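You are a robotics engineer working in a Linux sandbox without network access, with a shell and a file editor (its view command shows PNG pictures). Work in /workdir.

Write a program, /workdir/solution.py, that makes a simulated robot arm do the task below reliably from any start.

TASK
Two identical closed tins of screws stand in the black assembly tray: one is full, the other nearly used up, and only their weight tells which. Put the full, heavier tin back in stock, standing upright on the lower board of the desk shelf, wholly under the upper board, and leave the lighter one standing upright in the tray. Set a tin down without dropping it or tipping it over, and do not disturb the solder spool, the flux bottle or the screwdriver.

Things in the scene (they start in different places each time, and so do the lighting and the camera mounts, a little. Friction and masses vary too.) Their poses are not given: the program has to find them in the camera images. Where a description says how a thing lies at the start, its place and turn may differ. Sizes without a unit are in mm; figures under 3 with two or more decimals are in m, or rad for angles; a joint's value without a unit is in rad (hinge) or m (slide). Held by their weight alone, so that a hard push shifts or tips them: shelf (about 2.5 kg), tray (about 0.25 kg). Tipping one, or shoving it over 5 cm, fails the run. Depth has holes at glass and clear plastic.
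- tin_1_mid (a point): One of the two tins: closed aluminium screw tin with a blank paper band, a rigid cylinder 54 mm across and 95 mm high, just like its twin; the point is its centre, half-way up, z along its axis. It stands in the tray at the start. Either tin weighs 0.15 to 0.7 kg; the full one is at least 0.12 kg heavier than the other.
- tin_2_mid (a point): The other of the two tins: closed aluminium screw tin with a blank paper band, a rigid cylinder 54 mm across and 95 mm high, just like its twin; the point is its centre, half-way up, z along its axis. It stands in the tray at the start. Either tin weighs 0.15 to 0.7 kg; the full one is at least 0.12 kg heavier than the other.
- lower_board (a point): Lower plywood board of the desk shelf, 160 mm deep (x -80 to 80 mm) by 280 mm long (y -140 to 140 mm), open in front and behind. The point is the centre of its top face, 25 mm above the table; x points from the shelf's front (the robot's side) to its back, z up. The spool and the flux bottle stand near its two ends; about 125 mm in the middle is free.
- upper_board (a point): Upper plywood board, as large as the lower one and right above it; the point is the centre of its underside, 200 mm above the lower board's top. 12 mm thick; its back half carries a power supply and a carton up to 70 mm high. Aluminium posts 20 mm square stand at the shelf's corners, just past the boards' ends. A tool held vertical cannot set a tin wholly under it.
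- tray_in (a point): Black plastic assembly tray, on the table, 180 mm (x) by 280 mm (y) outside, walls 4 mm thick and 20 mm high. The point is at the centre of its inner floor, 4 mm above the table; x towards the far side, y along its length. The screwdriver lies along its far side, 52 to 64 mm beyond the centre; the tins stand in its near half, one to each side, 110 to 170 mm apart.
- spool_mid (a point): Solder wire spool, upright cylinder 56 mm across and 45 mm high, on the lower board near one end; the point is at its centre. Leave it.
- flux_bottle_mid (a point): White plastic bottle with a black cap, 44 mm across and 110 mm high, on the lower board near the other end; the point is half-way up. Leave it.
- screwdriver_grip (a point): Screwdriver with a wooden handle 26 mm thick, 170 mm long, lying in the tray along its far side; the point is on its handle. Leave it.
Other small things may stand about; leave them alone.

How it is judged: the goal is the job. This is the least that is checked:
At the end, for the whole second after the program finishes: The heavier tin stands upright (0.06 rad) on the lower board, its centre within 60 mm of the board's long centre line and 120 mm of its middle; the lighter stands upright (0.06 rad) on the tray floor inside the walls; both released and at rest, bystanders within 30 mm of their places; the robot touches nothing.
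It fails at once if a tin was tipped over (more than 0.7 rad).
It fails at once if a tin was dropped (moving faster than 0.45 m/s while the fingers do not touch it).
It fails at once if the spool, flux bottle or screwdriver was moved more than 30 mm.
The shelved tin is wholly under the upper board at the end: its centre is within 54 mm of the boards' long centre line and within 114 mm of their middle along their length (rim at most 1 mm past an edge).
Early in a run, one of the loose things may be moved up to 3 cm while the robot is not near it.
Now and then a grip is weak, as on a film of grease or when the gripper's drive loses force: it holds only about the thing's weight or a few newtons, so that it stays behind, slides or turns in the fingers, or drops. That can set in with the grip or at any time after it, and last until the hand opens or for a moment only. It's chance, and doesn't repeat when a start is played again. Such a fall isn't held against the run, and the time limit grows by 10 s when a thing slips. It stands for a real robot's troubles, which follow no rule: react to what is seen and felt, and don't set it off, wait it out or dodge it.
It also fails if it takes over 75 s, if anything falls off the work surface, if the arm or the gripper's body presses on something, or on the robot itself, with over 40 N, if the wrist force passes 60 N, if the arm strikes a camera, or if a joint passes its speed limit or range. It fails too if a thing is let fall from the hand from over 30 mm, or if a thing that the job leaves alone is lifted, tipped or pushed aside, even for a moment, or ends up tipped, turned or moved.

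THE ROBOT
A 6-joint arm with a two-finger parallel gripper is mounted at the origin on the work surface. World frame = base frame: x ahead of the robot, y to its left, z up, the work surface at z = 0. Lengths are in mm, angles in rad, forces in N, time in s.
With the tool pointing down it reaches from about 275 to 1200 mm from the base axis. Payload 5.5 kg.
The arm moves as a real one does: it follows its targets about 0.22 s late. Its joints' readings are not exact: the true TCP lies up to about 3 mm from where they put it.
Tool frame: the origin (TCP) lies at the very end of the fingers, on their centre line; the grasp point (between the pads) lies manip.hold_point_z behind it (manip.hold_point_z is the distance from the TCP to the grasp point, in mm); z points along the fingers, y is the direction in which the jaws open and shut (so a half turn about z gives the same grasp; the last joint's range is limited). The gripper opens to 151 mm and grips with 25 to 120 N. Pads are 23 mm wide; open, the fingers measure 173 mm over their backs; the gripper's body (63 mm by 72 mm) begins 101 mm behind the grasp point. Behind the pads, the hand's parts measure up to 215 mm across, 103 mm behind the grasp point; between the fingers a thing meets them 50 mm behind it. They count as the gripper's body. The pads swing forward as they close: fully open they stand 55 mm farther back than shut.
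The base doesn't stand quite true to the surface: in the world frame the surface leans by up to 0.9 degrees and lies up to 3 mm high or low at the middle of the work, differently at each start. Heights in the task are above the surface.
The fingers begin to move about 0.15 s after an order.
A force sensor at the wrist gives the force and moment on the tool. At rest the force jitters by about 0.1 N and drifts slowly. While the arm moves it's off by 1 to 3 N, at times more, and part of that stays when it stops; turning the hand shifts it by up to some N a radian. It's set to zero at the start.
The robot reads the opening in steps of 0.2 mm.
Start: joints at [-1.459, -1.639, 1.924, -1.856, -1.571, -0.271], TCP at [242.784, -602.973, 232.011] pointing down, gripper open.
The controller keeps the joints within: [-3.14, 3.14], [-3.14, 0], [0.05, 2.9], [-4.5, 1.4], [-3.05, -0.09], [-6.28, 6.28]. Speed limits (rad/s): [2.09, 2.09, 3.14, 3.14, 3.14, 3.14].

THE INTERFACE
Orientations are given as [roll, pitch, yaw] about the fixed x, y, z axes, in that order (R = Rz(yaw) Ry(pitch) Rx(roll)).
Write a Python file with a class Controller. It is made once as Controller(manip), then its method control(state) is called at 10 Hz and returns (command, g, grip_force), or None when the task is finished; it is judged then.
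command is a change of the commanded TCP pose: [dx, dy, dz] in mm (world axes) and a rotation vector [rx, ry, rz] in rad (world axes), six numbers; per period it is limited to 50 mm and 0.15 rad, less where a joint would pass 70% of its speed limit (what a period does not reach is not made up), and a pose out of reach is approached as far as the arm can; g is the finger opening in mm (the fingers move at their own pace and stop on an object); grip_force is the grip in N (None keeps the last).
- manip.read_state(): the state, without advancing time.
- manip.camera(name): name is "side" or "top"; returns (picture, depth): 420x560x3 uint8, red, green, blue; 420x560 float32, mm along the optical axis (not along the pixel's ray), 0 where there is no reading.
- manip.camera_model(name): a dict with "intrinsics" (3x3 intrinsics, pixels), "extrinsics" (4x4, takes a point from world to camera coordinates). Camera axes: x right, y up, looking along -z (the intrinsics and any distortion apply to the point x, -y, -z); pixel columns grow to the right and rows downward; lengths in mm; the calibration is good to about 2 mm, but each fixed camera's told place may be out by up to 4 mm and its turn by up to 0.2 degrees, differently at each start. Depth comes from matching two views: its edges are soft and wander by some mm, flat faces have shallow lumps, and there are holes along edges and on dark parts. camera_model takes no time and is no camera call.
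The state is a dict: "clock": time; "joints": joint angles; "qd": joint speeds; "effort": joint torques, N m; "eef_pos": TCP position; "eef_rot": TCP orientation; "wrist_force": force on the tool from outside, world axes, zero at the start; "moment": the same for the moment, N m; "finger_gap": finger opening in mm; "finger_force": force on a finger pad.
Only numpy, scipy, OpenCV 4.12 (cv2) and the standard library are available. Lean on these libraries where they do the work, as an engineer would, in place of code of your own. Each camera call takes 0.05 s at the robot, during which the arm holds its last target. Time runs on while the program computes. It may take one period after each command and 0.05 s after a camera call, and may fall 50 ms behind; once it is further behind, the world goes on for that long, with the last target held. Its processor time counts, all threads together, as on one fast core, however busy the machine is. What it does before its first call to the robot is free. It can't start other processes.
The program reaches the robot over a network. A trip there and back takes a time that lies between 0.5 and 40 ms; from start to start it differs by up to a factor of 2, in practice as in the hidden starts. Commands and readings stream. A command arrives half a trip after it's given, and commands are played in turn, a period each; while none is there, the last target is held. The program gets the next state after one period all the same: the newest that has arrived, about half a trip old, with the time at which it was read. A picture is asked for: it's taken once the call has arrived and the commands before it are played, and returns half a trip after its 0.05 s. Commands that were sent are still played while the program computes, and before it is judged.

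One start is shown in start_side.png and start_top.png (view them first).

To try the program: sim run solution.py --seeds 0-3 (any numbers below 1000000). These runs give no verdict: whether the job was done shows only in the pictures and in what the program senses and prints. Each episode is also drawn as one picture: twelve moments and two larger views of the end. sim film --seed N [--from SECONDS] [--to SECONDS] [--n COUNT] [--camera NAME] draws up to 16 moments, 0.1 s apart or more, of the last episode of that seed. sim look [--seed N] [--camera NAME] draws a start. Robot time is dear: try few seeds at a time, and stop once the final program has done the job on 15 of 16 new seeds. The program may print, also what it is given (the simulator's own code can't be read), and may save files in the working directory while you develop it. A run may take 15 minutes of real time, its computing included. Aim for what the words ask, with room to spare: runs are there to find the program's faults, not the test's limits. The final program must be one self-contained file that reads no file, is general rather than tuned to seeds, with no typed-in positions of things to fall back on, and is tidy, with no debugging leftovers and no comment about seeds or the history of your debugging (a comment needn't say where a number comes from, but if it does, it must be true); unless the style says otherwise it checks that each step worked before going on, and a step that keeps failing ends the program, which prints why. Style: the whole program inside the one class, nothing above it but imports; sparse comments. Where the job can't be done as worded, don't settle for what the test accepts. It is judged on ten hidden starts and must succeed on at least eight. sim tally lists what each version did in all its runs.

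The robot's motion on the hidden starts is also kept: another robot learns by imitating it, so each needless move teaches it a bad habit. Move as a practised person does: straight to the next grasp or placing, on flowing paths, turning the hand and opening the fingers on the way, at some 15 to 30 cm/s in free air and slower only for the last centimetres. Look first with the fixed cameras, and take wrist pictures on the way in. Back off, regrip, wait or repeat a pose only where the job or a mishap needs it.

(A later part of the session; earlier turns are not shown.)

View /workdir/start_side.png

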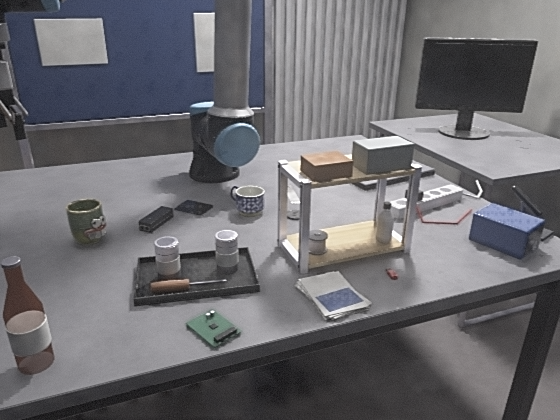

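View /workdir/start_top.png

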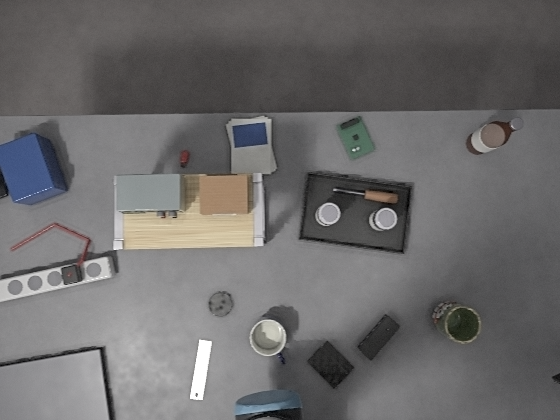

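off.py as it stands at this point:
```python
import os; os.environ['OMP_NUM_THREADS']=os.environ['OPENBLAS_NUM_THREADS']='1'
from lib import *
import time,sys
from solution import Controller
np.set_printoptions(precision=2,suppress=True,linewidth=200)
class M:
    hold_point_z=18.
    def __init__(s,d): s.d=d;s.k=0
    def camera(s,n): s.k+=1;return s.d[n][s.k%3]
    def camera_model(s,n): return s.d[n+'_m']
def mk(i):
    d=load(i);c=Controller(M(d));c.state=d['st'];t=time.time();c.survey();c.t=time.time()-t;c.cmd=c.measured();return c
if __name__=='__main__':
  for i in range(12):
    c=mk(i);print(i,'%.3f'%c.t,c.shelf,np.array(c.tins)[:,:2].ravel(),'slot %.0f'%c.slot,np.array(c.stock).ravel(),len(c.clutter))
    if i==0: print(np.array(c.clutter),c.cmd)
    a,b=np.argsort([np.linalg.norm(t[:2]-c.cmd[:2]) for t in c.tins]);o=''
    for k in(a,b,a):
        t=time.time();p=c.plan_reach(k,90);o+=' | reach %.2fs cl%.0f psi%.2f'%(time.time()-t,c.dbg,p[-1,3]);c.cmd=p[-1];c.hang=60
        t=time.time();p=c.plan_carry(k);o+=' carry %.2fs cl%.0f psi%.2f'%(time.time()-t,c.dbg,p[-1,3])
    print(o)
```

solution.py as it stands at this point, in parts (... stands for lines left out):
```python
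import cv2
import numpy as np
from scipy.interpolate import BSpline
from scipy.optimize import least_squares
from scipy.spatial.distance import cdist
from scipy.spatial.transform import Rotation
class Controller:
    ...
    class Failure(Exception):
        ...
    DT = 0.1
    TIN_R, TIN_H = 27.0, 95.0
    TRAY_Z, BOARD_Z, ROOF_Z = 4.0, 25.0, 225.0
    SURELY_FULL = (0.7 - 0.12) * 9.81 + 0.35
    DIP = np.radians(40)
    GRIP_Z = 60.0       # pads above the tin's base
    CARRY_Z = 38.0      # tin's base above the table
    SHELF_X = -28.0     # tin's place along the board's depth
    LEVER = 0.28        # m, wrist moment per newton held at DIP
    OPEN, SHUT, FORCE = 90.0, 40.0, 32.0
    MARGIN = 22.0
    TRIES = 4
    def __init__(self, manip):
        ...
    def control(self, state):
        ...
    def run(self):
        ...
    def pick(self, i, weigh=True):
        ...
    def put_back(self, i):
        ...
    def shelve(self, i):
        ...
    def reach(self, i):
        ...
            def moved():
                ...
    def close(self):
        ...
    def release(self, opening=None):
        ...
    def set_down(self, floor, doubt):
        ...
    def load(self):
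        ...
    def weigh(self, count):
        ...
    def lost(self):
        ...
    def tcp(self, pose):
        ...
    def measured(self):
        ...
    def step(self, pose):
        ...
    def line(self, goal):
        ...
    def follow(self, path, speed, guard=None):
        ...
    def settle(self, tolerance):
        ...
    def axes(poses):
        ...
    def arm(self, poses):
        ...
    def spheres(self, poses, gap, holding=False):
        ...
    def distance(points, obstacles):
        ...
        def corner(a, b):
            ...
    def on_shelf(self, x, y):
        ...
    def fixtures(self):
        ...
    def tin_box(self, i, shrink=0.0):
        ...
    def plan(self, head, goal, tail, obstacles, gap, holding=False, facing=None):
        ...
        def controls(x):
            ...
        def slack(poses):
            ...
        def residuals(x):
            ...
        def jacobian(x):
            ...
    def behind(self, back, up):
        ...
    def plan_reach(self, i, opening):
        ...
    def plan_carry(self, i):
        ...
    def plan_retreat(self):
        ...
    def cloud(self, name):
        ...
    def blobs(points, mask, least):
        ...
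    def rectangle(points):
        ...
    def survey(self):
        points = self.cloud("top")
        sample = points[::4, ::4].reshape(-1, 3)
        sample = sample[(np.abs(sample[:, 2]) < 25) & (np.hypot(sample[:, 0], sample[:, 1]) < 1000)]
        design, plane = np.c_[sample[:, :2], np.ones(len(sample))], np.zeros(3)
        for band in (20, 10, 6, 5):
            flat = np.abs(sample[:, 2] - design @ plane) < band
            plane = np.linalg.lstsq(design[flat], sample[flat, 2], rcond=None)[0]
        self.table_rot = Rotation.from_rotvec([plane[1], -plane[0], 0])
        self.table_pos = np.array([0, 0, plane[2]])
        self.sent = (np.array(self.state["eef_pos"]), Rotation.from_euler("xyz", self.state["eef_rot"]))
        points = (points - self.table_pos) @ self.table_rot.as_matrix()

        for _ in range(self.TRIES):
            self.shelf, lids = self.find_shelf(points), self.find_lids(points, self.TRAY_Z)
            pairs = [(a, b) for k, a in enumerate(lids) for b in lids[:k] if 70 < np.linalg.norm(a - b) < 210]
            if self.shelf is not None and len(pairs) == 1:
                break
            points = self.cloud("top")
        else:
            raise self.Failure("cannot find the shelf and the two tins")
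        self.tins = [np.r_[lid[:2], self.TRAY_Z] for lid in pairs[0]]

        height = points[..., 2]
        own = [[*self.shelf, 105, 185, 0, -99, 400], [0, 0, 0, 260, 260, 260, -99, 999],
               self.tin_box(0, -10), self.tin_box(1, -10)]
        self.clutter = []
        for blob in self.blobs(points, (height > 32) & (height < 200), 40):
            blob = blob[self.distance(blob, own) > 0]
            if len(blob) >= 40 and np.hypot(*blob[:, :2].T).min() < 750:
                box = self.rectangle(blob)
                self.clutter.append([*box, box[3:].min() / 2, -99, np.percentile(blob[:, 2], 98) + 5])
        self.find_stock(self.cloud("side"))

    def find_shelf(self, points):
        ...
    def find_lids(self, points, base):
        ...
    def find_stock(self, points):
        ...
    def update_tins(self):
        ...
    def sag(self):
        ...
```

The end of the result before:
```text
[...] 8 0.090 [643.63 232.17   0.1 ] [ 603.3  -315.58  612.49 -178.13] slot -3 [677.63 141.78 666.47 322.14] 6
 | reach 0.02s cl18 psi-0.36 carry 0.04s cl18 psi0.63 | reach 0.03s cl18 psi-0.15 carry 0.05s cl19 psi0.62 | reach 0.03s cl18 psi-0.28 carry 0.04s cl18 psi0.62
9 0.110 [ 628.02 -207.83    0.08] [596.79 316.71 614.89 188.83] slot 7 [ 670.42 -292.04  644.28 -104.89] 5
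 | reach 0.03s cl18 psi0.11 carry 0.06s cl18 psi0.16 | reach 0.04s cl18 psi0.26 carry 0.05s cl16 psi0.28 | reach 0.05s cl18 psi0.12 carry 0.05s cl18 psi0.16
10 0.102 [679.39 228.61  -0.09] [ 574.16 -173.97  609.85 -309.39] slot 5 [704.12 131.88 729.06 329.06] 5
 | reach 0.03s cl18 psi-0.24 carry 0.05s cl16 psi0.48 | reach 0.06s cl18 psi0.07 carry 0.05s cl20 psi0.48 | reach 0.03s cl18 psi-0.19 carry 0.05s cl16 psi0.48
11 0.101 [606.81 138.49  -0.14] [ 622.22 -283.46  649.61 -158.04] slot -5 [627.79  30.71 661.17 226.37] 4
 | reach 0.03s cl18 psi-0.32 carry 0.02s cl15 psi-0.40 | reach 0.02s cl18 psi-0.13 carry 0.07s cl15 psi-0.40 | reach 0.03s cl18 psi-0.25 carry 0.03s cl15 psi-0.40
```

```bash
cd /workdir; sed -i 's/\[0, 0, 0, 260, 260, 260, -99, 999\]/[0, 0, 0, 290, 290, 290, -99, 999]/' solution.py; cat > off2.py <<'E'
from off import *
from scipy.spatial.transform import Rotation as Ro
D=[180.7,0,0,174.15,119.85,116.55+282.46];A=[0,-612.7,-571.55,0,0,0]
def fk(q): return dh(q+[np.pi,0,0,0,0,0],D,A)
def ik(q,pos,R):
    for _ in range(8):
        F=fk(q);T=F[-1];e=np.r_[pos-T[:3,3],Ro.from_matrix(R@T[:3,:3].T).as_rotvec()]
        if abs(e[:3]).max()<.05 and abs(e[3:]).max()<1e-3:break
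        Fs=[np.eye(4)]+F[:-1];J=np.array([np.r_[np.cross(f[:3,2],T[:3,3]-f[:3,3]),f[:3,2]] for f in Fs]).T
        q=q+np.linalg.solve(J,e)
    return q
def play(c,path,speed,q,stat):
    n=0
    for _ in c.follow(path,speed):
        q2=ik(q,c.sent[0],c.sent[1].as_matrix());stat['v']=max(stat['v'],(abs(q2-q)*10/[2.09,2.09,3.14,3.14,3.14,3.14]).max());q=q2;stat['q'].append(q);n+=1
    return q,n/10
rng=np.random.default_rng(int(sys.argv[1]));ims=[];allq=[];bad=0
for it in range(int(sys.argv[2])):
    c=mk(it%12);q=c.state['joints'].copy()
    if it>=12:
        s=rng.choice([-1,1]);c.shelf=np.array([rng.uniform(580,710),s*rng.uniform(135,265),rng.uniform(-.17,.17)])
        c.stock=[c.on_shelf(rng.uniform(5,45),y*rng.uniform(85,105)) for y in(-1,1)];c.slot=0
        ty=-s*max(rng.uniform(150,260),345-abs(c.shelf[1]));tx=rng.uniform(590,700);ya=rng.uniform(-.2,.2);sp=rng.uniform(105,170);o=rng.uniform(-15,15)
        c.tins=[np.r_[np.array([tx,ty])+Ro.from_rotvec([0,0,ya]).apply([rng.uniform(-50,-10),o+y*sp/2,0])[:2],4] for y in(-1,1)]
    a,b=np.argsort([np.linalg.norm(t[:2]-c.cmd[:2]) for t in c.tins]);stat={'v':0,'q':[]};cl=[];T=[];paths=[];c.hang=60;tt=0
    try:
        for k in (a,b,a)[:1+it%3]:
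            t=time.time();p=c.plan_reach(k,90);tt=max(tt,time.time()-t);cl.append(c.dbg);q,t=play(c,p,270,q,stat);T.append(t);paths.append(p)
        t=time.time();p=c.plan_carry(k);tt=max(tt,time.time()-t);cl.append(c.dbg);q,t=play(c,c.line(p[0]),100,q,stat);q,t=play(c,p,180,q,stat);T.append(t);paths.append(p)
        q,t=play(c,c.line(np.r_[c.cmd[:2],85,c.cmd[3:]]),100,q,stat);c.tins[k]=np.r_[c.cmd[:2],25]
        p=c.plan_retreat();q,t=play(c,p,160,q,stat);paths.append(p)
    except c.Failure as e: print(it,'FAIL',e,c.dbg,c.shelf,np.array(c.tins).ravel());bad+=1;continue
    Q=np.array(stat['q']);allq.append(Q)
    if it<12 or min(cl)<12 or stat['v']>.6 or Q[:,2].max()>2.85:print(it,'cl',np.array(cl),'T',T,'v%.2f q3 %.2f cpu %.2f'%(stat['v'],Q[:,2].max(),tt),c.shelf)
    if it<12:
        im=np.zeros((400,600,3),np.uint8);P=lambda p:(int(300-p[1]*.5),int(400-(p[0]-50)*.5))
        for o in c.fixtures()+[c.tin_box(1-k)]:
            cv2.polylines(im,[np.array([P(p) for p in cv2.boxPoints(((o[0],o[1]),(2*o[3],2*o[4]),np.degrees(o[2])))])],True,(120,120,120))
        for j,p in enumerate(paths):
            col=(0,200,255) if j==len(paths)-2 else (0,255,0)
            cv2.polylines(im,[np.array([P(x) for x in p])],False,col,2)
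            if j in(0,len(paths)-2):
              for x in p[::17]: cv2.line(im,P(x),P(x[:3]-378*c.axes(x)[0]),tuple(v//2 for v in col))
            cv2.polylines(im,[np.array([(int(300-x[1]*.5),int(399-x[2]*.3)) for x in p])],False,(255,150,0))
        ims.append(im)
Q=np.vstack(allq);print(bad,Q.min(0),Q.max(0))
cv2.imwrite('v.png',np.vstack([np.hstack(ims[i:i+3]) for i in range(0,12,3)]))
E
python3 off2.py 0 200
```

View /workdir/v.png

```text
0 cl [17.99 18.63] T [2.9, 3.8] v5.03 q3 2.81 cpu 0.04 [657.95 242.3   -0.15]
1 cl [17.99 18.   18.9 ] T [2.9, 1.6, 2.8] v5.04 q3 2.81 cpu 0.04 [694.28 191.72  -0.12]
2 cl [17.98 18.   18.   19.37] T [4.0, 1.6, 1.6, 2.8] v5.05 q3 2.84 cpu 0.04 [ 612.04 -164.32    0.02]
3 cl [17.79 12.6 ] T [3.9, 3.7] v4.99 q3 2.81 cpu 0.08 [ 593.2  -178.61    0.14]
4 cl [17.99 18.   18.65] T [2.8, 1.6, 3.2] v5.00 q3 2.80 cpu 0.05 [659.62 217.53  -0.12]
5 cl [17.99 18.   18.   18.99] T [2.7, 1.6, 1.6, 3.5] v5.00 q3 2.80 cpu 0.04 [608.11 161.75  -0.03]
6 cl [17.98 20.8 ] T [3.9, 3.0] v5.07 q3 2.81 cpu 0.03 [ 631.47 -257.02   -0.08]
7 cl [17.98 18.   17.23] T [3.9, 1.6, 3.5] v5.03 q3 2.81 cpu 0.03 [ 680.64 -224.92   -0.07]
8 cl [17.99 18.   18.   18.24] T [2.6, 1.6, 1.6, 3.8] v5.01 q3 2.80 cpu 0.04 [643.63 232.17   0.1 ]
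9 cl [17.98 18.4 ] T [4.1, 3.4] v5.01 q3 2.81 cpu 0.04 [ 628.02 -207.83    0.08]
10 cl [17.99 18.   19.9 ] T [2.7, 1.6, 3.1] v5.01 q3 2.80 cpu 0.05 [679.39 228.61  -0.09]
11 cl [17.99 18.   18.   14.97] T [2.8, 1.6, 1.6, 3.5] v5.02 q3 2.81 cpu 0.04 [606.81 138.49  -0.14]
12 cl [17.99 13.66] T [2.9, 4.2] v5.03 q3 2.83 cpu 0.18 [615.07 140.33  -0.16]
13 cl [17.99 18.   18.65] T [2.9, 1.6, 3.3] v5.04 q3 2.82 cpu 0.03 [602.84 247.21   0.01]
14 cl [17.99 18.   18.   16.91] T [2.8, 1.7, 1.7, 3.9] v5.04 q3 2.82 cpu 0.04 [669.5  185.56  -0.12]
15 cl [17.99 18.58] T [2.9, 3.8] v5.00 q3 2.80 cpu 0.04 [630.91 250.74  -0.09]
16 cl [17.99 18.    5.17] T [3.0, 1.6, 4.2] v5.01 q3 2.81 cpu 0.32 [586.76 187.59  -0.1 ]
17 cl [17.98 18.   18.   19.59] T [4.0, 1.7, 1.7, 2.8] v5.01 q3 2.80 cpu 0.05 [ 704.1  -199.99   -0.03]
18 cl [17.99 16.69] T [2.6, 4.0] v5.04 q3 2.81 cpu 0.03 [594.94 229.77   0.15]
19 cl [17.99 18.   19.47] T [2.7, 1.7, 3.2] v5.03 q3 2.81 cpu 0.04 [684.24 255.06  -0.08]
20 cl [17.99 18.   18.    6.63] T [2.7, 1.6, 1.6, 4.0] v5.02 q3 2.83 cpu 0.25 [588.59 244.37  -0.15]
21 cl [17.99 16.92] T [2.6, 4.0] v5.00 q3 2.81 cpu 0.04 [652.03 240.26   0.02]
22 cl [17.98 18.   16.09] T [3.9, 1.8, 4.0] v5.01 q3 2.81 cpu 0.04 [ 585.6  -241.95   -0.03]
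23 cl [17.99 18.   18.   17.03] T [2.8, 1.6, 1.6, 3.7] v5.03 q3 2.81 cpu 0.05 [629.5  190.87  -0.  ]
24 cl [17.98 19.15] T [3.9, 2.9] v5.03 q3 2.80 cpu 0.06 [ 685.6  -221.83    0.16]
25 cl [17.99 18.   20.1 ] T [2.9, 1.7, 2.6] v5.04 q3 2.81 cpu 0.03 [655.18 160.24   0.01]
26 cl [17.99 18.   18.   16.25] T [2.8, 1.6, 1.6, 3.5] v5.07 q3 2.82 cpu 0.03 [655.1  213.29   0.16]
27 cl [17.98 19.78] T [4.0, 3.0] v5.00 q3 2.80 cpu 0.05 [ 698.64 -234.57    0.14]
28 cl [17.99 18.   19.05] T [3.0, 1.6, 2.6] v5.00 q3 2.80 cpu 0.04 [682.66 147.06   0.03]
29 cl [17.95 18.   18.   18.08] T [2.8, 1.6, 1.6, 3.2] v5.02 q3 2.79 cpu 0.04 [698.78 143.49   0.11]
30 cl [17.99 16.79] T [3.0, 3.2] v5.05 q3 2.81 cpu 0.04 [683.56 164.29  -0.05]
31 cl [17.98 18.   17.24] T [4.1, 1.6, 3.5] v5.03 q3 2.81 cpu 0.04 [ 689.69 -190.13    0.16]
32 cl [15.92 18.   18.   16.57] T [4.2, 1.7, 1.7, 3.3] v5.01 q3 2.80 cpu 0.07 [ 589.59 -196.9    -0.02]
33 cl [17.98 19.15] T [4.1, 3.0] v5.01 q3 2.80 cpu 0.08 [ 687.37 -204.18    0.11]
34 cl [17.99 18.   20.19] T [2.6, 1.7, 2.6] v5.01 q3 2.80 cpu 0.05 [653.37 197.98   0.14]
35 cl [17.99 18.   18.   16.85] T [2.7, 1.7, 1.7, 4.0] v5.02 q3 2.81 cpu 0.03 [601.24 249.84   0.1 ]
36 cl [17.99 12.87] T [2.9, 4.0] v5.03 q3 2.81 cpu 0.03 [708.96 255.09  -0.12]
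37 cl [17.98 18.   18.08] T [4.0, 1.7, 3.4] v5.03 q3 2.82 cpu 0.03 [ 613.3  -144.45   -0.16]
38 cl [17.98 18.   18.   19.06] T [4.1, 1.7, 1.7, 2.9] v5.05 q3 2.82 cpu 0.03 [ 647.58 -190.47   -0.16]
39 cl [17.99 20.69] T [3.8, 2.9] v5.02 q3 2.79 cpu 0.06 [ 669.87 -253.69    0.11]
40 cl [17.99 18.   20.33] T [2.7, 1.7, 2.7] v5.00 q3 2.80 cpu 0.05 [687.99 157.5    0.03]
41 cl [17.98 18.   18.   19.88] T [3.9, 1.7, 1.7, 2.8] v5.00 q3 2.80 cpu 0.05 [ 609.45 -236.08   -0.11]
42 cl [17.99 17.99] T [2.7, 3.7] v5.05 q3 2.82 cpu 0.04 [640.17 172.28  -0.09]
43 cl [17.99 18.   19.78] T [2.6, 1.8, 2.8] v5.03 q3 2.80 cpu 0.03 [672.51 244.73   0.06]
44 cl [17.72 18.   18.   20.29] T [4.0, 1.7, 1.7, 2.4] v5.00 q3 2.80 cpu 0.04 [ 658.87 -159.91   -0.13]
45 cl [17.99 17.37] T [2.7, 3.5] v5.00 q3 2.81 cpu 0.03 [616.03 181.93   0.03]
46 cl [17.99 18.   20.  ] T [2.8, 1.6, 3.2] v5.01 q3 2.80 cpu 0.04 [659.4  184.77   0.02]
47 cl [17.99 18.   18.   15.87] T [2.6, 1.6, 1.6, 4.2] v5.02 q3 2.82 cpu 0.03 [696.7  259.89   0.04]
48 cl [16.37  7.99] T [4.2, 3.5] v5.03 q3 2.84 cpu 0.15 [ 581.79 -191.41    0.09]
49 cl [17.98 18.   18.14] T [4.0, 1.7, 3.6] v5.04 q3 2.81 cpu 0.03 [ 646.58 -160.3     0.1 ]
50 cl [17.99 18.   18.   15.33] T [2.7, 1.6, 1.6, 3.5] v5.06 q3 2.82 cpu 0.03 [619.85 165.08   0.05]
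51 cl [17.84 20.16] T [3.8, 2.5] v4.99 q3 2.80 cpu 0.04 [ 649.45 -156.55    0.1 ]
52 cl [17.99 18.   20.51] T [2.8, 1.7, 2.3] v5.00 q3 2.80 cpu 0.04 [665.84 146.02   0.03]
53 cl [17.99 18.   18.   17.27] T [2.8, 1.7, 1.7, 4.1] v5.00 q3 2.80 cpu 0.03 [643.07 227.13  -0.06]
54 cl [17.88 20.42] T [3.8, 2.3] v5.04 q3 2.82 cpu 0.04 [ 634.71 -184.19   -0.13]
55 cl [17.91 18.   16.5 ] T [4.2, 1.6, 3.7] v5.03 q3 2.81 cpu 0.03 [ 677.49 -156.31    0.06]
56 cl [17.98 18.   18.   20.05] T [4.0, 1.6, 1.6, 2.5] v5.01 q3 2.80 cpu 0.06 [ 678.34 -150.22   -0.09]
57 cl [17.98 15.77] T [4.0, 3.8] v5.00 q3 2.81 cpu 0.04 [ 602.51 -245.69    0.13]
58 cl [17.98 18.   15.75] T [3.9, 1.6, 3.7] v5.00 q3 2.80 cpu 0.04 [ 618.27 -189.59    0.16]
59 cl [17.99 18.   18.   19.97] T [3.9, 1.9, 1.7, 2.6] v5.05 q3 2.81 cpu 0.04 [ 674.3  -196.87   -0.12]
60 cl [17.98 19.62] T [4.0, 3.1] v5.03 q3 2.81 cpu 0.05 [ 636.61 -262.76   -0.02]
61 cl [17.99 18.   19.45] T [2.5, 1.7, 3.1] v5.04 q3 2.81 cpu 0.04 [640.67 242.89   0.01]
62 cl [17.99 17.99 17.99 19.8 ] T [2.8, 1.8, 1.8, 3.3] v5.04 q3 2.82 cpu 0.05 [691.08 152.26   0.01]
63 cl [17.99 18.83] T [3.0, 3.4] v5.00 q3 2.80 cpu 0.04 [615.32 208.55   0.05]
64 cl [17.99 18.   20.1 ] T [2.8, 1.7, 3.2] v5.00 q3 2.80 cpu 0.05 [677.19 196.08  -0.06]
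65 cl [17.57 18.   18.   15.79] T [4.0, 1.6, 1.6, 2.8] v5.00 q3 2.81 cpu 0.04 [ 605.59 -173.44    0.03]
66 cl [17.99 19.84] T [2.6, 3.3] v5.05 q3 2.81 cpu 0.06 [615.18 183.83   0.15]
67 cl [17.88 18.   14.61] T [3.8, 1.6, 4.2] v5.02 q3 2.82 cpu 0.06 [ 637.08 -264.39    0.12]
68 cl [17.99 18.   18.    7.9 ] T [2.7, 1.7, 1.7, 3.6] v5.01 q3 2.81 cpu 0.16 [582.06 183.23  -0.06]
69 cl [17.99 16.59] T [2.9, 3.8] v5.00 q3 2.80 cpu 0.02 [596.31 253.18  -0.03]
70 cl [17.99 18.   18.43] T [3.9, 2.0, 3.5] v5.03 q3 2.80 cpu 0.05 [ 618.14 -194.36   -0.15]
71 cl [17.99 18.   18.   18.96] T [3.0, 1.7, 1.7, 3.2] v5.02 q3 2.81 cpu 0.02 [662.18 174.13   0.04]
72 cl [17.98 20.87] T [4.0, 2.4] v5.03 q3 2.80 cpu 0.04 [ 679.34 -166.61   -0.16]
73 cl [17.99 18.   19.68] T [2.7, 1.7, 2.6] v5.04 q3 2.81 cpu 0.05 [647.09 202.2    0.13]
74 cl [17.99 18.   18.   20.51] T [2.8, 1.8, 1.7, 3.4] v5.05 q3 2.82 cpu 0.04 [702.33 206.58   0.14]
75 cl [17.99 15.63] T [2.9, 3.4] v5.01 q3 2.80 cpu 0.03 [635.76 208.76  -0.05]
76 cl [17.99 18.   20.85] T [2.8, 1.8, 2.2] v5.00 q3 2.80 cpu 0.05 [685.85 171.03   0.07]
77 cl [16.68 18.   18.   16.94] T [4.0, 1.8, 1.6, 3.5] v5.02 q3 2.80 cpu 0.05 [ 593.77 -246.2    -0.05]
78 cl [17.99 17.02] T [2.7, 3.8] v5.04 q3 2.81 cpu 0.02 [705.35 202.95   0.08]
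79 cl [17.49 18.   19.3 ] T [3.9, 1.7, 3.7] v5.03 q3 2.80 cpu 0.03 [ 652.43 -235.33    0.07]
80 cl [17.99 18.   18.   17.16] T [2.8, 1.6, 1.6, 3.7] v5.01 q3 2.80 cpu 0.03 [589.58 223.82   0.1 ]
81 cl [17.99 21.45] T [3.8, 2.4] v5.03 q3 2.81 cpu 0.05 [ 687.61 -199.51   -0.02]
82 FAIL found no clear path 1.592529296875 [ 599.34 -147.33    0.16] [603.95 175.42   4.   610.71 289.03   4.  ]
83 cl [17.84 18.   18.   15.68] T [2.8, 1.6, 1.5, 3.5] v5.03 q3 2.82 cpu 0.03 [647.43 214.71   0.13]
84 cl [17.99 18.85] T [2.9, 3.7] v5.03 q3 2.81 cpu 0.03 [656.79 221.08  -0.02]
85 cl [17.99 18.   19.98] T [2.7, 1.6, 2.7] v5.04 q3 2.81 cpu 0.05 [679.99 137.62  -0.09]
86 cl [17.98 18.   18.   20.15] T [3.8, 1.7, 1.7, 2.5] v5.07 q3 2.82 cpu 0.05 [ 692.65 -202.47    0.08]
87 cl [17.99 20.59] T [3.7, 2.7] v5.02 q3 2.80 cpu 0.04 [ 639.06 -258.29   -0.06]
88 cl [17.99 18.   13.14] T [2.6, 1.7, 3.7] v5.00 q3 2.81 cpu 0.07 [598.41 239.13  -0.09]
89 cl [17.98 18.   18.   18.98] T [4.1, 1.6, 1.6, 3.2] v5.00 q3 2.80 cpu 0.03 [ 644.3  -181.51    0.11]
90 cl [17.99 19.54] T [2.5, 3.9] v5.05 q3 2.81 cpu 0.06 [708.5  226.23   0.14]
91 cl [17.99 18.   18.56] T [2.8, 1.6, 3.0] v5.04 q3 2.81 cpu 0.07 [657.24 205.1   -0.17]
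92 cl [17.99 18.   18.   19.3 ] T [2.9, 1.7, 1.7, 3.2] v5.01 q3 2.80 cpu 0.05 [689.36 172.28   0.01]
93 cl [15.54 14.22] T [2.8, 3.8] v5.02 q3 2.81 cpu 0.04 [621.99 253.64  -0.12]
94 cl [17.98 18.   17.59] T [3.9, 1.6, 3.4] v5.00 q3 2.81 cpu 0.03 [ 588.01 -205.88   -0.09]
95 cl [16.63 18.   18.   13.82] T [2.7, 1.6, 1.5, 3.8] v5.04 q3 2.82 cpu 0.04 [648.86 219.67   0.1 ]
96 cl [17.99 12.25] T [2.8, 4.3] v5.03 q3 2.81 cpu 0.16 [601.25 146.49  -0.07]
97 cl [17.99 18.   19.57] T [2.7, 1.6, 3.0] v5.04 q3 2.81 cpu 0.05 [653.21 261.89   0.1 ]
98 cl [14.11 18.   18.   15.6 ] T [4.4, 1.7, 1.7, 2.9] v5.03 q3 2.84 cpu 0.05 [ 589.78 -138.31   -0.1 ]
99 cl [17.99 18.75] T [2.8, 3.6] v5.00 q3 2.80 cpu 0.05 [643.98 236.74   0.07]
100 cl [17.99 17.99 20.28] T [2.8, 1.7, 2.8] v5.00 q3 2.80 cpu 0.03 [656.99 233.52   0.01]
101 cl [15.06 18.   18.    3.28] T [4.4, 1.6, 1.6, 3.6] v5.00 q3 2.80 cpu 0.17 [ 583.53 -166.21    0.16]
102 cl [17.99 16.67] T [2.7, 3.7] v5.04 q3 2.82 cpu 0.04 [639.62 175.34  -0.17]
103 cl [ 6.06 17.81 19.36] T [3.9, 1.6, 2.9] v5.02 q3 2.81 cpu 0.13 [ 586.78 -163.95   -0.14]
104 cl [17.98 18.   18.   19.03] T [4.0, 1.6, 1.6, 3.1] v5.02 q3 2.80 cpu 0.05 [ 675.33 -256.81   -0.04]
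105 cl [16.97 19.3 ] T [4.1, 3.0] v5.00 q3 2.80 cpu 0.03 [ 587.21 -206.6    -0.16]
106 cl [17.87 18.   19.87] T [2.6, 1.6, 3.1] v5.02 q3 2.80 cpu 0.04 [705.97 248.49   0.13]
107 cl [17.98 18.   18.   20.48] T [4.1, 1.7, 1.7, 2.5] v5.03 q3 2.81 cpu 0.04 [ 709.15 -139.92   -0.13]
108 cl [17.99 16.18] T [2.6, 3.7] v5.03 q3 2.81 cpu 0.03 [634.04 235.28   0.17]
109 cl [17.99 18.   19.68] T [2.9, 1.7, 2.3] v5.04 q3 2.81 cpu 0.04 [678.77 154.07   0.13]
110 cl [17.99 18.   18.   18.24] T [2.7, 1.7, 1.7, 3.6] v5.06 q3 2.82 cpu 0.04 [709.5  228.89  -0.05]
111 cl [17.98 19.28] T [4.2, 2.8] v5.01 q3 2.80 cpu 0.05 [ 705.89 -143.34    0.09]
112 cl [17.99 18.    7.5 ] T [2.8, 2.2, 2.8] v4.99 q3 2.81 cpu 0.35 [600.02 176.39  -0.15]
113 cl [17.99 18.   18.   19.96] T [2.8, 1.7, 1.7, 3.3] v5.00 q3 2.79 cpu 0.04 [684.22 217.73   0.15]
114 cl [17.99 19.13] T [2.8, 3.4] v5.04 q3 2.81 cpu 0.03 [641.2  206.99  -0.02]
115 cl [17.75 18.   19.58] T [2.7, 1.6, 2.9] v5.05 q3 2.80 cpu 0.05 [618.51 229.3    0.06]
116 cl [17.99 18.   17.99 16.84] T [2.7, 1.7, 1.7, 4.0] v5.01 q3 2.80 cpu 0.05 [629.29 251.93   0.05]
117 cl [17.98 15.73] T [4.0, 3.7] v5.00 q3 2.81 cpu 0.06 [ 604.99 -262.83    0.16]
118 cl [17.75 18.   16.73] T [3.9, 1.6, 3.5] v5.01 q3 2.80 cpu 0.04 [ 604.53 -251.34   -0.12]
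119 cl [17.99 18.   18.   18.36] T [2.8, 1.6, 1.5, 3.4] v5.03 q3 2.82 cpu 0.04 [623.71 167.34   0.14]
120 cl [17.99 20.94] T [3.8, 2.8] v5.05 q3 2.80 cpu 0.04 [ 679.77 -252.81   -0.04]
121 cl [17.98 18.   19.71] T [3.8, 1.7, 3.3] v5.04 q3 2.81 cpu 0.05 [ 706.53 -209.46   -0.06]
122 cl [17.98 18.   18.   19.02] T [3.9, 1.7, 1.7, 3.2] v5.05 q3 2.82 cpu 0.04 [ 657.98 -263.03    0.07]
123 cl [17.98 19.34] T [4.0, 2.8] v5.00 q3 2.80 cpu 0.04 [ 689.88 -241.17   -0.01]
124 cl [17.99 18.   16.93] T [2.7, 1.6, 3.3] v5.01 q3 2.80 cpu 0.03 [618.44 192.67  -0.12]
125 cl [17.99 18.   18.   16.33] T [2.7, 1.8, 1.7, 4.2] v5.00 q3 2.80 cpu 0.03 [609.72 216.59  -0.13]
126 cl [17.99 16.04] T [2.7, 4.0] v5.05 q3 2.82 cpu 0.03 [611.89 228.7   -0.11]
127 cl [17.99 18.   14.86] T [3.9, 2.1, 3.9] v5.06 q3 2.81 cpu 0.05 [ 703.76 -263.      0.03]
128 cl [17.99 17.99 18.    8.9 ] T [2.5, 1.7, 1.7, 4.2] v5.01 q3 2.81 cpu 0.17 [583.83 258.36  -0.1 ]
129 cl [17.99 15.83] T [2.7, 4.0] v5.00 q3 2.80 cpu 0.04 [641.82 250.76  -0.09]
130 cl [17.98 18.   18.15] T [4.0, 1.7, 3.5] v5.01 q3 2.80 cpu 0.05 [ 669.86 -146.89   -0.  ]
131 cl [17.9  18.   18.   11.71] T [2.7, 1.6, 1.6, 4.4] v5.04 q3 2.82 cpu 0.17 [591.15 260.98  -0.11]
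132 cl [17.99 19.06] T [2.9, 3.4] v5.03 q3 2.81 cpu 0.03 [686.1  176.2   -0.05]
133 cl [17.98 18.   17.91] T [4.1, 1.7, 4.0] v5.04 q3 2.82 cpu 0.03 [ 616.24 -206.14    0.1 ]
134 cl [17.99 18.   18.   17.21] T [2.7, 1.7, 1.7, 4.0] v5.04 q3 2.82 cpu 0.03 [622.66 197.15  -0.16]
135 cl [17.08 13.35] T [2.7, 4.0] v5.02 q3 2.80 cpu 0.03 [631.59 200.    -0.09]
136 cl [17.99 18.   19.16] T [2.7, 1.7, 2.6] v5.00 q3 2.80 cpu 0.05 [654.22 143.12   0.02]
137 cl [17.99 18.   18.   18.24] T [3.9, 2.0, 1.6, 2.8] v5.03 q3 2.81 cpu 0.03 [ 582.91 -216.51   -0.16]
138 cl [17.99 16.8 ] T [2.9, 3.5] v5.04 q3 2.82 cpu 0.04 [691.32 223.08  -0.05]
139 cl [17.98 18.   15.64] T [3.9, 1.6, 3.8] v5.03 q3 2.81 cpu 0.04 [ 592.3  -223.99   -0.  ]
140 cl [17.98 17.99 18.   19.88] T [3.8, 1.7, 1.7, 2.5] v5.01 q3 2.80 cpu 0.04 [ 685.02 -231.65   -0.07]
141 cl [17.99 10.12] T [2.6, 4.2] v5.00 q3 2.80 cpu 0.19 [585.09 243.39  -0.02]
142 cl [17.98 18.   14.34] T [4.0, 1.6, 3.7] v5.00 q3 2.80 cpu 0.03 [ 644.74 -199.64    0.11]
143 cl [14.89 18.   18.   19.57] T [4.3, 1.6, 1.6, 3.0] v5.02 q3 2.81 cpu 0.04 [ 613.62 -147.58   -0.11]
144 cl [17.24  2.71] T [4.1, 2.9] v5.02 q3 2.84 cpu 0.39 [ 584.02 -163.29    0.07]
145 cl [17.98 18.   17.26] T [4.1, 1.6, 3.5] v5.04 q3 2.81 cpu 0.03 [ 706.4  -151.32    0.12]
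146 cl [17.74 18.   18.   20.62] T [3.9, 1.6, 1.6, 2.2] v5.04 q3 2.82 cpu 0.04 [ 638.08 -136.13   -0.15]
147 cl [17.99 16.14] T [2.6, 3.5] v5.01 q3 2.80 cpu 0.03 [603.53 155.46   0.05]
148 cl [17.99 18.   14.5 ] T [2.8, 1.6, 3.0] v5.00 q3 2.80 cpu 0.04 [604.26 226.65   0.01]
149 cl [17.84 18.   18.   20.09] T [3.8, 1.7, 1.6, 2.4] v5.00 q3 2.80 cpu 0.06 [ 647.36 -150.84    0.08]
150 cl [17.99 18.31] T [2.8, 3.2] v5.03 q3 2.82 cpu 0.05 [699.33 171.34  -0.14]
151 cl [17.98 18.   19.07] T [4.1, 1.7, 4.1] v5.03 q3 2.81 cpu 0.03 [ 696.12 -239.93   -0.12]
152 cl [16.45 18.   18.   14.79] T [4.0, 1.6, 1.6, 2.6] v5.00 q3 2.82 cpu 0.05 [ 586.12 -147.68   -0.07]
153 cl [17.99 10.35] T [2.8, 3.8] v5.00 q3 2.80 cpu 0.18 [585.13 163.1   -0.01]
154 cl [17.74 18.   17.18] T [4.0, 1.7, 3.6] v5.00 q3 2.80 cpu 0.04 [ 601.03 -196.18   -0.11]
155 cl [17.99 18.   18.   22.34] T [3.9, 2.1, 2.1, 2.5] v5.05 q3 2.82 cpu 0.07 [ 693.38 -184.73   -0.14]
156 cl [17.99 12.8 ] T [2.6, 3.9] v5.04 q3 2.81 cpu 0.04 [624.6  208.46  -0.13]
157 cl [17.99 18.   18.24] T [2.7, 1.7, 2.9] v5.04 q3 2.81 cpu 0.06 [597.48 135.69  -0.01]
158 cl [17.99 18.   18.   12.05] T [2.6, 1.7, 1.7, 3.9] v5.05 q3 2.83 cpu 0.07 [602.81 202.76  -0.1 ]
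159 cl [17.99 17.75] T [2.9, 3.6] v5.00 q3 2.80 cpu 0.03 [637.73 145.75  -0.01]
160 cl [17.99 18.   18.97] T [2.8, 1.6, 2.9] v5.00 q3 2.80 cpu 0.04 [707.05 205.98  -0.15]
161 cl [17.98 18.   18.   17.73] T [4.0, 1.7, 1.7, 3.2] v5.01 q3 2.80 cpu 0.05 [ 610.11 -227.07   -0.01]
162 cl [17.99 21.53] T [3.9, 2.7] v5.07 q3 2.81 cpu 0.03 [ 702.98 -184.75    0.03]
163 cl [17.95 18.   19.11] T [2.9, 1.6, 2.7] v5.04 q3 2.81 cpu 0.03 [656.14 187.25   0.13]
164 cl [17.99 18.   18.   17.76] T [2.6, 1.8, 1.7, 3.9] v5.01 q3 2.80 cpu 0.05 [651.55 226.92   0.05]
165 cl [17.72 19.35] T [3.8, 2.6] v4.99 q3 2.81 cpu 0.07 [ 591.65 -207.49   -0.1 ]
166 cl [17.99 18.   20.1 ] T [2.9, 1.6, 2.8] v5.02 q3 2.80 cpu 0.04 [635.41 177.53   0.09]
167 cl [17.98 18.   18.   19.2 ] T [4.1, 1.6, 1.6, 3.0] v5.03 q3 2.81 cpu 0.04 [ 627.98 -224.27   -0.13]
168 cl [17.99 19.31] T [2.8, 3.2] v5.03 q3 2.81 cpu 0.05 [679.24 183.17   0.01]
169 cl [17.98 18.   17.03] T [4.0, 1.7, 3.8] v5.04 q3 2.82 cpu 0.03 [ 605.55 -222.93   -0.15]
170 cl [17.99 18.   18.   17.19] T [2.9, 1.6, 1.6, 3.2] v5.05 q3 2.82 cpu 0.04 [659.25 172.66   0.16]
171 cl [17.99 18.72] T [2.8, 3.4] v5.00 q3 2.80 cpu 0.04 [666.71 214.26  -0.02]
172 cl [17.98 18.   18.25] T [4.1, 1.6, 3.5] v5.00 q3 2.81 cpu 0.04 [ 605.88 -163.99   -0.02]
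173 cl [17.99 18.   18.   18.72] T [2.9, 1.6, 1.6, 3.2] v5.00 q3 2.79 cpu 0.04 [694.18 203.29  -0.06]
174 cl [17.99 16.19] T [2.8, 4.0] v5.04 q3 2.82 cpu 0.05 [604.   251.86  -0.14]
175 cl [17.99 18.   13.17] T [2.7, 1.6, 2.9] v5.04 q3 2.80 cpu 0.03 [582.43 191.49   0.14]
176 cl [17.99 18.   18.   16.25] T [2.8, 1.6, 1.6, 3.6] v5.01 q3 2.81 cpu 0.03 [628.05 264.59   0.11]
177 cl [17.99 17.35] T [2.7, 3.7] v5.00 q3 2.81 cpu 0.06 [696.31 189.69  -0.11]
178 cl [17.98 18.   15.36] T [4.1, 1.6, 3.4] v5.01 q3 2.80 cpu 0.08 [ 647.23 -156.31   -0.14]
179 cl [17.99 18.   18.   17.73] T [2.9, 1.7, 1.7, 3.8] v5.02 q3 2.81 cpu 0.04 [668.91 218.61  -0.17]
180 cl [17.99 19.43] T [2.9, 3.3] v5.03 q3 2.81 cpu 0.06 [687.66 172.24  -0.01]
181 cl [17.99 18.   18.79] T [2.8, 1.6, 2.9] v5.04 q3 2.81 cpu 0.07 [691.51 178.82  -0.05]
182 cl [17.98 18.   18.   20.02] T [3.9, 1.7, 1.7, 2.5] v5.05 q3 2.82 cpu 0.04 [ 683.44 -192.07   -0.08]
183 cl [17.98 19.99] T [4.1, 2.5] v5.00 q3 2.80 cpu 0.04 [ 680.82 -153.36   -0.14]
184 cl [17.97 18.   15.76] T [4.1, 1.6, 3.6] v5.01 q3 2.80 cpu 0.04 [ 693.75 -194.5     0.08]
185 cl [15.25 18.   18.   19.79] T [4.2, 1.6, 1.7, 2.7] v4.99 q3 2.80 cpu 0.04 [ 585.46 -146.26   -0.11]
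186 cl [17.07 20.54] T [3.9, 2.6] v5.05 q3 2.81 cpu 0.04 [ 633.35 -204.64   -0.15]
187 cl [17.99 18.   13.38] T [2.8, 1.8, 2.7] v5.03 q3 2.82 cpu 0.04 [628.14 200.38  -0.14]
188 cl [17.99 18.   17.99 19.62] T [2.6, 1.7, 1.7, 3.5] v5.01 q3 2.80 cpu 0.04 [704.82 191.3    0.11]
189 cl [17.98 17.47] T [4.0, 3.4] v5.01 q3 2.81 cpu 0.04 [ 606.9  -239.1     0.06]
190 cl [17.98 18.   15.7 ] T [3.9, 1.8, 4.0] v5.03 q3 2.80 cpu 0.07 [ 621.92 -262.08   -0.15]
191 cl [16.37 18.   18.    9.89] T [4.2, 1.6, 1.6, 3.4] v5.02 q3 2.82 cpu 0.19 [ 590.95 -187.88    0.14]
192 cl [17.98 19.95] T [4.0, 3.1] v5.03 q3 2.81 cpu 0.05 [ 691.07 -230.79    0.17]
193 cl [17.99 18.   16.22] T [3.0, 1.7, 3.1] v5.04 q3 2.81 cpu 0.04 [640.45 227.57  -0.11]
194 cl [17.98 18.   18.   19.94] T [4.0, 1.7, 1.7, 2.6] v5.05 q3 2.82 cpu 0.04 [ 709.86 -167.94    0.1 ]
195 cl [17.99 18.73] T [2.6, 3.7] v5.00 q3 2.79 cpu 0.03 [678.61 199.16   0.11]
196 cl [17.99 18.   19.21] T [2.7, 1.6, 3.2] v5.01 q3 2.80 cpu 0.05 [660.18 241.69  -0.13]
197 cl [15.66 18.   18.   20.19] T [3.9, 1.6, 1.6, 2.4] v5.01 q3 2.80 cpu 0.05 [ 669.08 -173.45   -0.13]
198 cl [17.99 21.06] T [3.8, 2.5] v5.07 q3 2.81 cpu 0.05 [ 623.95 -207.32   -0.15]
199 cl [17.98 18.   17.37] T [4.2, 1.6, 3.6] v5.03 q3 2.81 cpu 0.03 [ 667.64 -165.99    0.04]
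1 [-1.54 -2.48  1.94 -3.91 -2.28 -3.8 ] [ 0.55 -1.24  2.84 -1.46 -0.68 -0.75]
```

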